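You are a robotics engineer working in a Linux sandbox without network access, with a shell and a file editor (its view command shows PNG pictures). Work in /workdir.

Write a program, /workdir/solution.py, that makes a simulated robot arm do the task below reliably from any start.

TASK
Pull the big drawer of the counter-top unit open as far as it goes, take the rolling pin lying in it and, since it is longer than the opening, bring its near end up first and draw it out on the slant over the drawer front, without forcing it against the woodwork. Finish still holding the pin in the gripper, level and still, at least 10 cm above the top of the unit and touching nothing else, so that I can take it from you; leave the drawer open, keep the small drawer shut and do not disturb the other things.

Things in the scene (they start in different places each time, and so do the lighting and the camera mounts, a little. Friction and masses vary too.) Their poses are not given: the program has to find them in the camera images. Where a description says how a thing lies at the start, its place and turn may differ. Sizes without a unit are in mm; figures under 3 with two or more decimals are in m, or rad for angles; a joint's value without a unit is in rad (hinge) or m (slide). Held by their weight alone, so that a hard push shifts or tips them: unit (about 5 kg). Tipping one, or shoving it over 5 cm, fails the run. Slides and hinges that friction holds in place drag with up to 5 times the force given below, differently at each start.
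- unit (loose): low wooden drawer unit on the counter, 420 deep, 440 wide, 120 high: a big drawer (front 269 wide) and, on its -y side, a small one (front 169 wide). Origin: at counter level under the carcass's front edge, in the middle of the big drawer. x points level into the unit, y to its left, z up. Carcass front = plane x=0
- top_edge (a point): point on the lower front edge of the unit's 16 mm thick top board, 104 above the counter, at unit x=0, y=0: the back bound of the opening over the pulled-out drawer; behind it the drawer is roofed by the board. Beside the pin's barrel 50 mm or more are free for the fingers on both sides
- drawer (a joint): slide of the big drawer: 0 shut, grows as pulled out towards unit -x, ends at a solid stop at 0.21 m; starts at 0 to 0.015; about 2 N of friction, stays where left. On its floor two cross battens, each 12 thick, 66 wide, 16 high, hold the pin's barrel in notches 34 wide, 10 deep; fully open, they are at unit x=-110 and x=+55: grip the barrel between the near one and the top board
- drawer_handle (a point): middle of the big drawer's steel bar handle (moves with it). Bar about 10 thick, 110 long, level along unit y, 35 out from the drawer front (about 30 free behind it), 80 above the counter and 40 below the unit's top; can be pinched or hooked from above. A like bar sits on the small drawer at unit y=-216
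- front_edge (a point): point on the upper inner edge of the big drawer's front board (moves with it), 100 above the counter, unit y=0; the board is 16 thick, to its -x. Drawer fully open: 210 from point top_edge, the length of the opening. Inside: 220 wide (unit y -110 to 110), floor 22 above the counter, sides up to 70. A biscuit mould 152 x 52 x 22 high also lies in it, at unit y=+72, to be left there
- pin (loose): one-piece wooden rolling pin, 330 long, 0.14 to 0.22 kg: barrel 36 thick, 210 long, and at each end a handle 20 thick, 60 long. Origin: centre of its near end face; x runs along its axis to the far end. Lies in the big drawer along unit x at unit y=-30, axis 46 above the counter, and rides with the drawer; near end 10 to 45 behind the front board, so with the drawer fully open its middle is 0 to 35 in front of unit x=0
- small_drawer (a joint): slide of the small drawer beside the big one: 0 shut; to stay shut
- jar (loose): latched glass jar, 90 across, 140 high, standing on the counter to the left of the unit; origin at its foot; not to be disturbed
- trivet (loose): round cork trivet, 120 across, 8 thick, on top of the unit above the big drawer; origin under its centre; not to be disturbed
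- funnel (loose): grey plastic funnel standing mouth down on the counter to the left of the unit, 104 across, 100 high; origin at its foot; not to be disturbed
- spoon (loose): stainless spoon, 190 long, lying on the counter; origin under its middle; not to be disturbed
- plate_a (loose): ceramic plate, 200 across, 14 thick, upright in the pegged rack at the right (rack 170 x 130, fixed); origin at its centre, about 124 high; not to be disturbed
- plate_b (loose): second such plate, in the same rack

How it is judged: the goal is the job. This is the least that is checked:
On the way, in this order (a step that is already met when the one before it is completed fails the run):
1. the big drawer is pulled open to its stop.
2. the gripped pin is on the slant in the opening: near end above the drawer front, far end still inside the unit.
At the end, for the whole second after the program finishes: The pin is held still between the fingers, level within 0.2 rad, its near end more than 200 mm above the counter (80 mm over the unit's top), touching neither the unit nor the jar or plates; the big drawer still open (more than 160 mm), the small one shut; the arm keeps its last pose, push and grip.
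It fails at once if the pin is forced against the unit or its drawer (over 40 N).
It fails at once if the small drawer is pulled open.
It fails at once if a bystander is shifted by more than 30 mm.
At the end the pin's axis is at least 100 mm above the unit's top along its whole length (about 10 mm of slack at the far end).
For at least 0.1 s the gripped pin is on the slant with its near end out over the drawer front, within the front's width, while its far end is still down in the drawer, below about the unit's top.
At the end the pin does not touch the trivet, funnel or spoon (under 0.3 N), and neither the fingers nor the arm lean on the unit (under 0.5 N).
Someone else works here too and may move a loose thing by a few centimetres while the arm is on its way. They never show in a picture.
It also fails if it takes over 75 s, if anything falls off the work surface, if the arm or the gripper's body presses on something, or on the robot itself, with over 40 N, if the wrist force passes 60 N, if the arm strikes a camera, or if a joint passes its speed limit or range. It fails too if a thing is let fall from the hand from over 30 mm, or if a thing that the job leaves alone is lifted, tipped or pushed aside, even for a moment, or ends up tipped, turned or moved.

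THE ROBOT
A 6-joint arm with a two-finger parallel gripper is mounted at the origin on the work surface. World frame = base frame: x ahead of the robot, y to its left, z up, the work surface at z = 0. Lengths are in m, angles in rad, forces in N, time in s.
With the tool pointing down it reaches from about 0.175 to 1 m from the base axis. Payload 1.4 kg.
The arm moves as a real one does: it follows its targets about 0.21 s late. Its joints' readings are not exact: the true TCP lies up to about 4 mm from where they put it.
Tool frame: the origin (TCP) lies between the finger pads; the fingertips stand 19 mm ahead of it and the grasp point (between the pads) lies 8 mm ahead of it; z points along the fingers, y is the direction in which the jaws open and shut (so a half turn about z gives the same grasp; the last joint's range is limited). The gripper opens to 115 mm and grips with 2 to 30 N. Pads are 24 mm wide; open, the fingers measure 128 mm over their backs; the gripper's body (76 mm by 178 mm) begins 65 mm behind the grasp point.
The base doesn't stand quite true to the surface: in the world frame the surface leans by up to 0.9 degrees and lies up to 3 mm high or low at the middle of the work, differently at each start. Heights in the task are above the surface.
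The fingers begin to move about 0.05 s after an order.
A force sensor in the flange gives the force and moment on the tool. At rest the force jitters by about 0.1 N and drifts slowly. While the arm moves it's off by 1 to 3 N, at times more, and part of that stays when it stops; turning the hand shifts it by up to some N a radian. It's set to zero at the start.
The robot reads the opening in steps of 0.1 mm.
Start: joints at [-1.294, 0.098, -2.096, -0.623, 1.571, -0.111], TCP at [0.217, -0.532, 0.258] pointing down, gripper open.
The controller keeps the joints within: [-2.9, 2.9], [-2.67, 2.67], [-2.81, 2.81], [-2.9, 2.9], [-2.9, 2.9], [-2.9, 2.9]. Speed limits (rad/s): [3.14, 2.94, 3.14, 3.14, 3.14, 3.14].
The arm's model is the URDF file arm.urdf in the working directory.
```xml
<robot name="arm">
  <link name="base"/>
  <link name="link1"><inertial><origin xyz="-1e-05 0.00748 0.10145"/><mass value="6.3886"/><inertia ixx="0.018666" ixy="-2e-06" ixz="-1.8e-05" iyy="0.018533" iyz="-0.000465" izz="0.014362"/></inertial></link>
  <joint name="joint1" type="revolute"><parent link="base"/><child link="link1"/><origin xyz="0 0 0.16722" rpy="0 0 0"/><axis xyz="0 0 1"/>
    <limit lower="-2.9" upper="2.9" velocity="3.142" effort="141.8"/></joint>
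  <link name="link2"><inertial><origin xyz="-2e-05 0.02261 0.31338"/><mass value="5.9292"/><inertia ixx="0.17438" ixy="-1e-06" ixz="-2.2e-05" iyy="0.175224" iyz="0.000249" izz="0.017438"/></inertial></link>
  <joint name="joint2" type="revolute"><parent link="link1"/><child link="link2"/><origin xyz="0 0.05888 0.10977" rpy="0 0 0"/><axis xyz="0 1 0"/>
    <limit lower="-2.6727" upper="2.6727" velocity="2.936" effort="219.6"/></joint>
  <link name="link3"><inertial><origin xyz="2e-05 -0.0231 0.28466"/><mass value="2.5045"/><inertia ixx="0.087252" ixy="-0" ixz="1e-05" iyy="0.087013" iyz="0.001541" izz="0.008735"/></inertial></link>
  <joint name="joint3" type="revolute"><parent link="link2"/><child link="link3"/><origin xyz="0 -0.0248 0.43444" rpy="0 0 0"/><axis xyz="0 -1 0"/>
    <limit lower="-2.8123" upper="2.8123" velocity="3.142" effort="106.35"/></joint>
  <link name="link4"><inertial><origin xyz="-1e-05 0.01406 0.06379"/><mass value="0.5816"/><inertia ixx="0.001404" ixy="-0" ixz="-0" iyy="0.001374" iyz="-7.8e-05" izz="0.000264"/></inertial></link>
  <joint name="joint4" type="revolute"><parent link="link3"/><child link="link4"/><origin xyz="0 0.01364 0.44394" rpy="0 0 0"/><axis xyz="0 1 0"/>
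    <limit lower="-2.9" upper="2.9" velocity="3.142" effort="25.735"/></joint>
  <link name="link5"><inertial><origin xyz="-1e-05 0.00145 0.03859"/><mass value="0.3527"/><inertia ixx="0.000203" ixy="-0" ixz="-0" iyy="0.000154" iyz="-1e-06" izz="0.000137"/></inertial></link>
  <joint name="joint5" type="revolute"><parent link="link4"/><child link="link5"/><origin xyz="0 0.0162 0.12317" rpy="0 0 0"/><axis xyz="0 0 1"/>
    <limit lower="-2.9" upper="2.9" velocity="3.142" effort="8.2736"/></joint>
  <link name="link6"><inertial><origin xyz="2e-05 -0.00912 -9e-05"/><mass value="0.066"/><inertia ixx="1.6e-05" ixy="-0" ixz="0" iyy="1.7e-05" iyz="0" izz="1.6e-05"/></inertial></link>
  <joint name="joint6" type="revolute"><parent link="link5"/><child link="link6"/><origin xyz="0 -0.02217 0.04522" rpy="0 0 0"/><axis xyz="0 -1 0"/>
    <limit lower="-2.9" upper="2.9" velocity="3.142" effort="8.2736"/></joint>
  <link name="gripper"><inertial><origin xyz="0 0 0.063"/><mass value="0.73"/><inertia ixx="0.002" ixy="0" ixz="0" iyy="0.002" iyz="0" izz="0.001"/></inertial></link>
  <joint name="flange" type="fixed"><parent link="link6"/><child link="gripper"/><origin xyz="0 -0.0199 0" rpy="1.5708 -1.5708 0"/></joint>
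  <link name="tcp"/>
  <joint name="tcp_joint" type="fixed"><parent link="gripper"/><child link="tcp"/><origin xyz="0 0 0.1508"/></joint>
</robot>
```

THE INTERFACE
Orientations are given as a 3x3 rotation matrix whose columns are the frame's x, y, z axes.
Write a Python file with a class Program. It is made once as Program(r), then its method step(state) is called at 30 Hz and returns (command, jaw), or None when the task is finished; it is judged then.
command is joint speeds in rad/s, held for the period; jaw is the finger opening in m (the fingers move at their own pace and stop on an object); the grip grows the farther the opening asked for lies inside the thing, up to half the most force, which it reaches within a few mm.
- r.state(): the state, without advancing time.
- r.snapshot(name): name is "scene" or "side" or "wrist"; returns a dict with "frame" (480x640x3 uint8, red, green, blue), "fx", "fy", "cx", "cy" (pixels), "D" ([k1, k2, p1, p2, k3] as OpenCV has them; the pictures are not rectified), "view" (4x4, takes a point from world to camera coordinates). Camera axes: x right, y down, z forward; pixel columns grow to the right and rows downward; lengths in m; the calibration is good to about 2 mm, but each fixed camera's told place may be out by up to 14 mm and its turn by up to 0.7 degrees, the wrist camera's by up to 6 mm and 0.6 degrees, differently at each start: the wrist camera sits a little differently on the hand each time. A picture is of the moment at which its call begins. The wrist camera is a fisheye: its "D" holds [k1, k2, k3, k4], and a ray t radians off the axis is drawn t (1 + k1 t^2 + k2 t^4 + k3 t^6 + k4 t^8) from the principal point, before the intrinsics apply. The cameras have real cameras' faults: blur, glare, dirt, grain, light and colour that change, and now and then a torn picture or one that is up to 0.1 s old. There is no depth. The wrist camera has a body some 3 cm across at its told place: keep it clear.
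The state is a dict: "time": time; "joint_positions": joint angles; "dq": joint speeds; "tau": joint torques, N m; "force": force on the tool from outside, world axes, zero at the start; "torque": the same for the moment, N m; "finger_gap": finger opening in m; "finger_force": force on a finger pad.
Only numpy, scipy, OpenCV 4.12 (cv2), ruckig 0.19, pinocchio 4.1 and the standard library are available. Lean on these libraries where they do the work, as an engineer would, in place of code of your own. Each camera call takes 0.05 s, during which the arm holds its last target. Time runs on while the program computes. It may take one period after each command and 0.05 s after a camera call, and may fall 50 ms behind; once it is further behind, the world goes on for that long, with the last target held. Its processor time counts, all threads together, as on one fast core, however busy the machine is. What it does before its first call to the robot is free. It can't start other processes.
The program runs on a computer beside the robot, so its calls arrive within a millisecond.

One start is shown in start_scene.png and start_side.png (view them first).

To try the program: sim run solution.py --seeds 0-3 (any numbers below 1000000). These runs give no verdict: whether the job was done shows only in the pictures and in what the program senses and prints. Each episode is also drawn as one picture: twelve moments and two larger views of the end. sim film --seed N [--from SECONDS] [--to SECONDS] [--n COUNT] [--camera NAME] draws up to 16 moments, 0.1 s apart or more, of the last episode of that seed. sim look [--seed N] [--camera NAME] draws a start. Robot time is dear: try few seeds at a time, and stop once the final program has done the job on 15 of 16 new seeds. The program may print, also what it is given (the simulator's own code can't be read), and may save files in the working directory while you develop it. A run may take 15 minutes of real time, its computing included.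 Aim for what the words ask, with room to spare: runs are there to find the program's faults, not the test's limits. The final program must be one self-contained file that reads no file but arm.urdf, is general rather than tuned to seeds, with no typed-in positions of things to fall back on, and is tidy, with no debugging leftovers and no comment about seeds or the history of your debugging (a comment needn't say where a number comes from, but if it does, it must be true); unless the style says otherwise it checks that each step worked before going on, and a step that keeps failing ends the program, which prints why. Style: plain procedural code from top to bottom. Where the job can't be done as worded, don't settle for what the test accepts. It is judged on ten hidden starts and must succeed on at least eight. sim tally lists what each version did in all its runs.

View /workdir/start_scene.png

View /workdir/start_side.png

```bash
cd /workdir; ls -la; cat arm.urdf | head -80; sim --help; sim run --help; sim look --help; sim film --help; nproc; python3 -V
```

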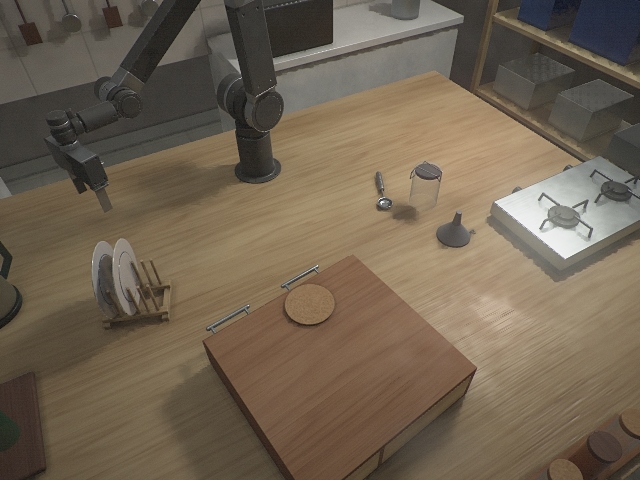

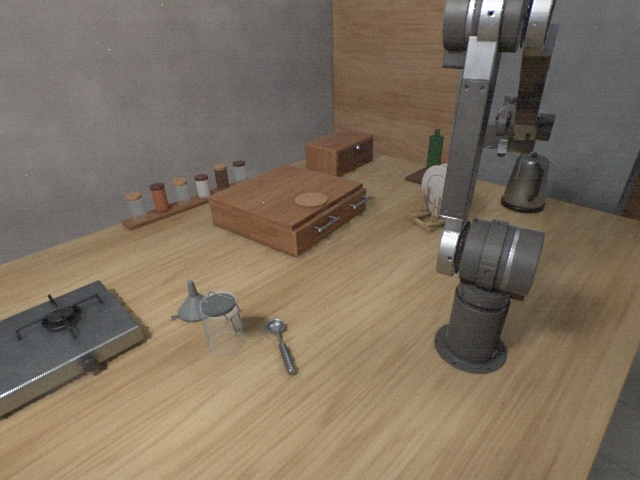

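```text
total 908
drwxr-xr-x  3 agent agent   4096 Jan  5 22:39 .
drwxr-xr-x 23 root  root    4096 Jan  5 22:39 ..
-rw-r--r--  1 agent agent   3050 Jan  1  1970 arm.urdf
drwxr-xr-x  2 agent agent   4096 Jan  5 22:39 pics
-rw-r--r--  1 agent agent 442926 Jan  1  1970 start_scene.png
-rw-r--r--  1 agent agent 463227 Jan  1  1970 start_side.png
<robot name="arm">
  <link name="base"/>
  <link name="link1"><inertial><origin xyz="-1e-05 0.00748 0.10145"/><mass value="6.3886"/><inertia ixx="0.018666" ixy="-2e-06" ixz="-1.8e-05" iyy="0.018533" iyz="-0.000465" izz="0.014362"/></inertial></link>
  <joint name="joint1" type="revolute"><parent link="base"/><child link="link1"/><origin xyz="0 0 0.16722" rpy="0 0 0"/><axis xyz="0 0 1"/>
    <limit lower="-2.9" upper="2.9" velocity="3.142" effort="141.8"/></joint>
  <link name="link2"><inertial><origin xyz="-2e-05 0.02261 0.31338"/><mass value="5.9292"/><inertia ixx="0.17438" ixy="-1e-06" ixz="-2.2e-05" iyy="0.175224" iyz="0.000249" izz="0.017438"/></inertial></link>
  <joint name="joint2" type="revolute"><parent link="link1"/><child link="link2"/><origin xyz="0 0.05888 0.10977" rpy="0 0 0"/><axis xyz="0 1 0"/>
    <limit lower="-2.6727" upper="2.6727" velocity="2.936" effort="219.6"/></joint>
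  <link name="link3"><inertial><origin xyz="2e-05 -0.0231 0.28466"/><mass value="2.5045"/><inertia ixx="0.087252" ixy="-0" ixz="1e-05" iyy="0.087013" iyz="0.001541" izz="0.008735"/></inertial></link>
  <joint name="joint3" type="revolute"><parent link="link2"/><child link="link3"/><origin xyz="0 -0.0248 0.43444" rpy="0 0 0"/><axis xyz="0 -1 0"/>
    <limit lower="-2.8123" upper="2.8123" velocity="3.142" effort="106.35"/></joint>
  <link name="link4"><inertial><origin xyz="-1e-05 0.01406 0.06379"/><mass value="0.5816"/><inertia ixx="0.001404" ixy="-0" ixz="-0" iyy="0.001374" iyz="-7.8e-05" izz="0.000264"/></inertial></link>
  <joint name="joint4" type="revolute"><parent link="link3"/><child link="link4"/><origin xyz="0 0.01364 0.44394" rpy="0 0 0"/><axis xyz="0 1 0"/>
    <limit lower="-2.9" upper="2.9" velocity="3.142" effort="25.735"/></joint>
  <link name="link5"><inertial><origin xyz="-1e-05 0.00145 0.03859"/><mass value="0.3527"/><inertia ixx="0.000203" ixy="-0" ixz="-0" iyy="0.000154" iyz="-1e-06" izz="0.000137"/></inertial></link>
  <joint name="joint5" type="revolute"><parent link="link4"/><child link="link5"/><origin xyz="0 0.0162 0.12317" rpy="0 0 0"/><axis xyz="0 0 1"/>
    <limit lower="-2.9" upper="2.9" velocity="3.142" effort="8.2736"/></joint>
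  <link name="link6"><inertial><origin xyz="2e-05 -0.00912 -9e-05"/><mass value="0.066"/><inertia ixx="1.6e-05" ixy="-0" ixz="0" iyy="1.7e-05" iyz="0" izz="1.6e-05"/></inertial></link>
  <joint name="joint6" type="revolute"><parent link="link5"/><child link="link6"/><origin xyz="0 -0.02217 0.04522" rpy="0 0 0"/><axis xyz="0 -1 0"/>
    <limit lower="-2.9" upper="2.9" velocity="3.142" effort="8.2736"/></joint>
  <link name="gripper"><inertial><origin xyz="0 0 0.063"/><mass value="0.73"/><inertia ixx="0.002" ixy="0" ixz="0" iyy="0.002" iyz="0" izz="0.001"/></inertial></link>
  <joint name="flange" type="fixed"><parent link="link6"/><child link="gripper"/><origin xyz="0 -0.0199 0" rpy="1.5708 -1.5708 0"/></joint>
  <link name="tcp"/>
  <joint name="tcp_joint" type="fixed"><parent link="gripper"/><child link="tcp"/><origin xyz="0 0 0.1508"/></joint>
</robot>usage: sim [-h] {run,look,film,tally} ...

positional arguments:
  {run,look,film,tally}

options:
  -h, --help            show this help message and exit
usage: sim run [-h] [--seeds SEEDS] [--film] program

positional arguments:
  program

options:
  -h, --help     show this help message and exit
  --seeds SEEDS
  --film
usage: sim look [-h] [--seed SEED] [--camera CAMERA]

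options:
  -h, --help       show this help message and exit
  --seed SEED
  --camera CAMERA
usage: sim film [-h] [--seed SEED] [--from START] [--to STOP] [--n N]
                [--camera CAMERA]

options:
  -h, --help       show this help message and exit
  --seed SEED
  --from START
  --to STOP
  --n N
  --camera CAMERA
4
Python 3.13.15
```

```bash
cd /workdir; for s in 1 2 3 4 5 6; do sim look --seed $s; done; sim look --seed 1 --camera wrist; ls pics; sim tally
```

```text
picture: /workdir/pics/look_1.png
picture: /workdir/pics/look_2.png
picture: /workdir/pics/look_3.png
picture: /workdir/pics/look_4.png
picture: /workdir/pics/look_5.png
picture: /workdir/pics/look_6.png
picture: /workdir/pics/look_7.png
look_1.png
look_2.png
look_3.png
look_4.png
look_5.png
look_6.png
look_7.png
no runs yet
```

```bash
cd /workdir; python3 -c "
import cv2,numpy as np
I=[cv2.imread(f'pics/look_{i}.png') for i in range(1,8)]
print([i.shape for i in I])
cv2.imwrite('m.png',np.vstack([np.hstack(I[0:2]),np.hstack(I[2:4]),np.hstack(I[4:6])]))"
```

View /workdir/m.png

View /workdir/pics/look_7.png

```text
[(480, 640, 3), (480, 640, 3), (480, 640, 3), (480, 640, 3), (480, 640, 3), (480, 640, 3), (480, 640, 3)]
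```

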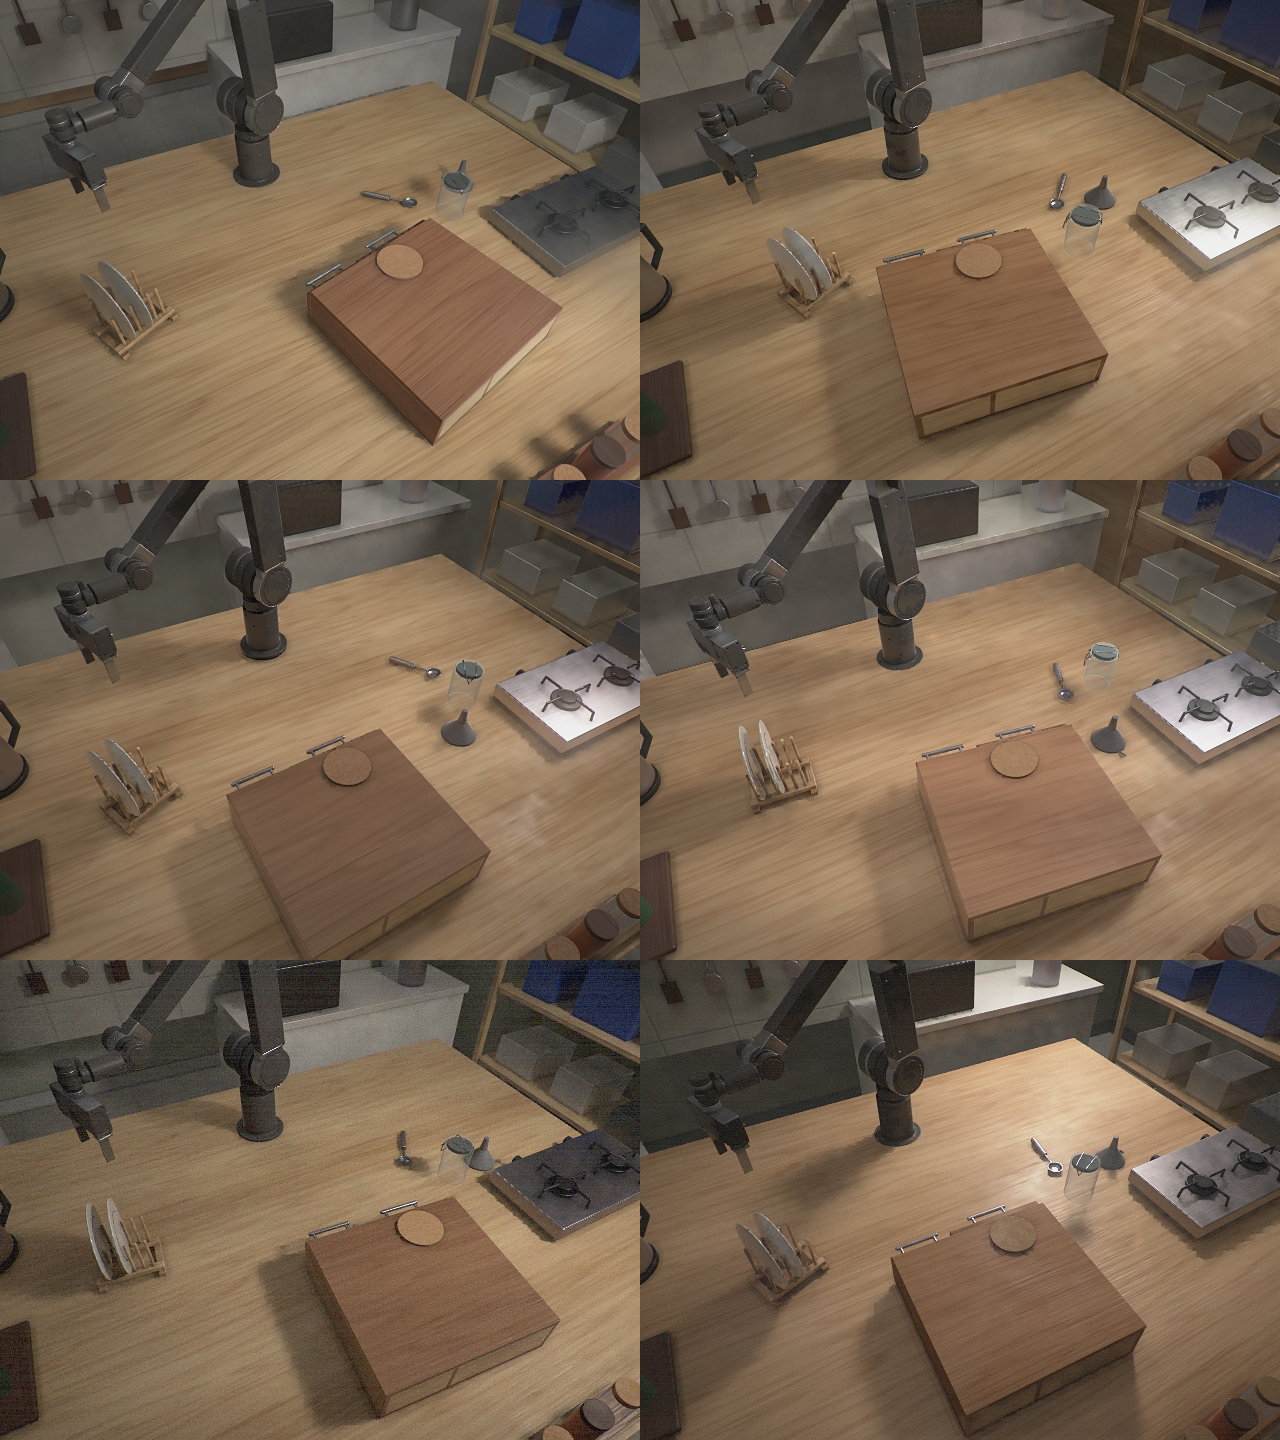

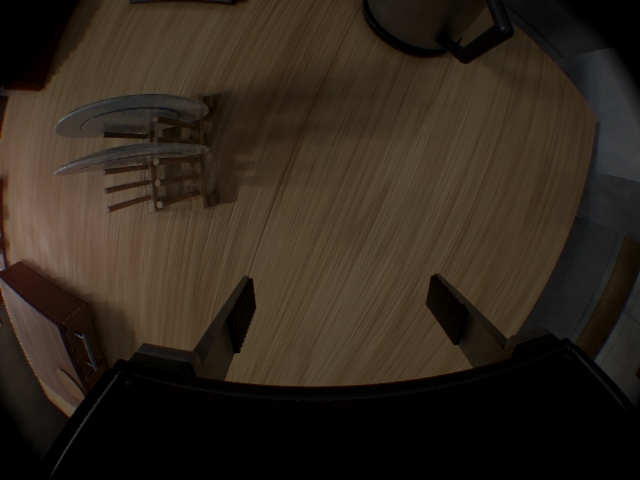

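```bash
cd /workdir; mkdir -p data; cat > probe.py <<'E'
import numpy as np, pickle, pinocchio as pin, time
np.set_printoptions(precision=4,suppress=True)
class Program:
    def __init__(s,r):
        m=pin.buildModelFromUrdf('arm.urdf');d=m.createData()
        st=r.state();print(st)
        pin.framesForwardKinematics(m,d,np.array(st['joint_positions']))
        T=d.oMf[m.getFrameId('tcp')].homogeneous;print(T)
        o={}
        for n in ['scene','side','wrist']:
            a=r.snapshot(n);o[n]=a
            print(n,{k:v for k,v in a.items() if k not in('frame','view')});print(np.linalg.inv(a['view']))
        print(np.linalg.inv(T)@np.linalg.inv(a['view']))
        pickle.dump(o,open('data/p_%d.pkl'%(int(o['scene']['frame'].sum())%100000),'wb'))
    def step(s,st): return None
E
sim run probe.py --seeds 1; ls data pics
```

```text
seed 1: ran (1.45 s)
  peaks (forces smoothed over 0.04 s; joint_speed as a share of its limit): {'wrist_N': 0.02, 'joint_speed': 0.0}
  printed:
    {'time': 0.0, 'joint_positions': array([-1.2944,  0.0986, -2.0972, -0.6224,  1.5708, -0.1114]), 'dq': array([-0.0003,  0.0001, -0.0008, -0.0013,  0.0008,  0.0008]), 'tau': array([  0.2084, -17.6988,  14.1137,  -2.2829,   0.0124,   0.0059]), 'force': array([0., 0., 0.]), 'torque': array([0.0057, 0.0038, 0.0021]), 'finger_force': 0.0, 'finger_gap': 0.11506000000000001}
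    [[ 0.3781 -0.9257 -0.0007  0.2172]
     [-0.9257 -0.3781  0.0024 -0.5316]
     [-0.0025 -0.0003 -1.      0.2563]
     [ 0.      0.      0.      1.    ]]
    scene {'fx': 463.7066666666666, 'fy': 463.8733333333333, 'cx': 321.42, 'cy': 239.59333333333333, 'D': array([ 0.0087, -0.0566, -0.0003,  0.0001,  0.0376])}
    [[ 0.4811  0.6022 -0.6371  1.3473]
     [ 0.8767 -0.3284  0.3516 -0.4712]
     [ 0.0025 -0.7277 -0.6859  0.9878]
     [ 0.      0.      0.      1.    ]]
    side {'fx': 390.7, 'fy': 390.15, 'cx': 324.14, 'cy': 242.49, 'D': array([-0.0551,  0.0623, -0.0006,  0.0009, -0.0206])}
    [[-0.7265 -0.345   0.5943 -0.2255]
     [-0.6872  0.3728 -0.6235  0.7561]
     [-0.0064 -0.8614 -0.5079  0.7234]
     [ 0.      0.      0.      1.    ]]
    wrist {'fx': 265.145, 'fy': 265.475, 'cx': 315.96, 'cy': 238.75, 'D': array([-0.0184, -0.0012, -0.0013,  0.    ])}
    [[-0.9255 -0.3624 -0.1102  0.2673]
     [-0.3788  0.885   0.2706 -0.5971]
     [-0.0005  0.2922 -0.9564  0.3874]
     [ 0.      0.      0.      1.    ]]
    [[ 0.0007 -0.9571 -0.2898  0.0792]
     [ 1.      0.0007 -0.     -0.0216]
     [ 0.0003 -0.2898  0.9571 -0.1313]
     [ 0.      0.      0.      1.    ]]
1 run
data:
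p_48686.pkl

pics:
look_1.png
look_2.png
look_3.png
look_4.png
look_5.png
look_6.png
look_7.png
```

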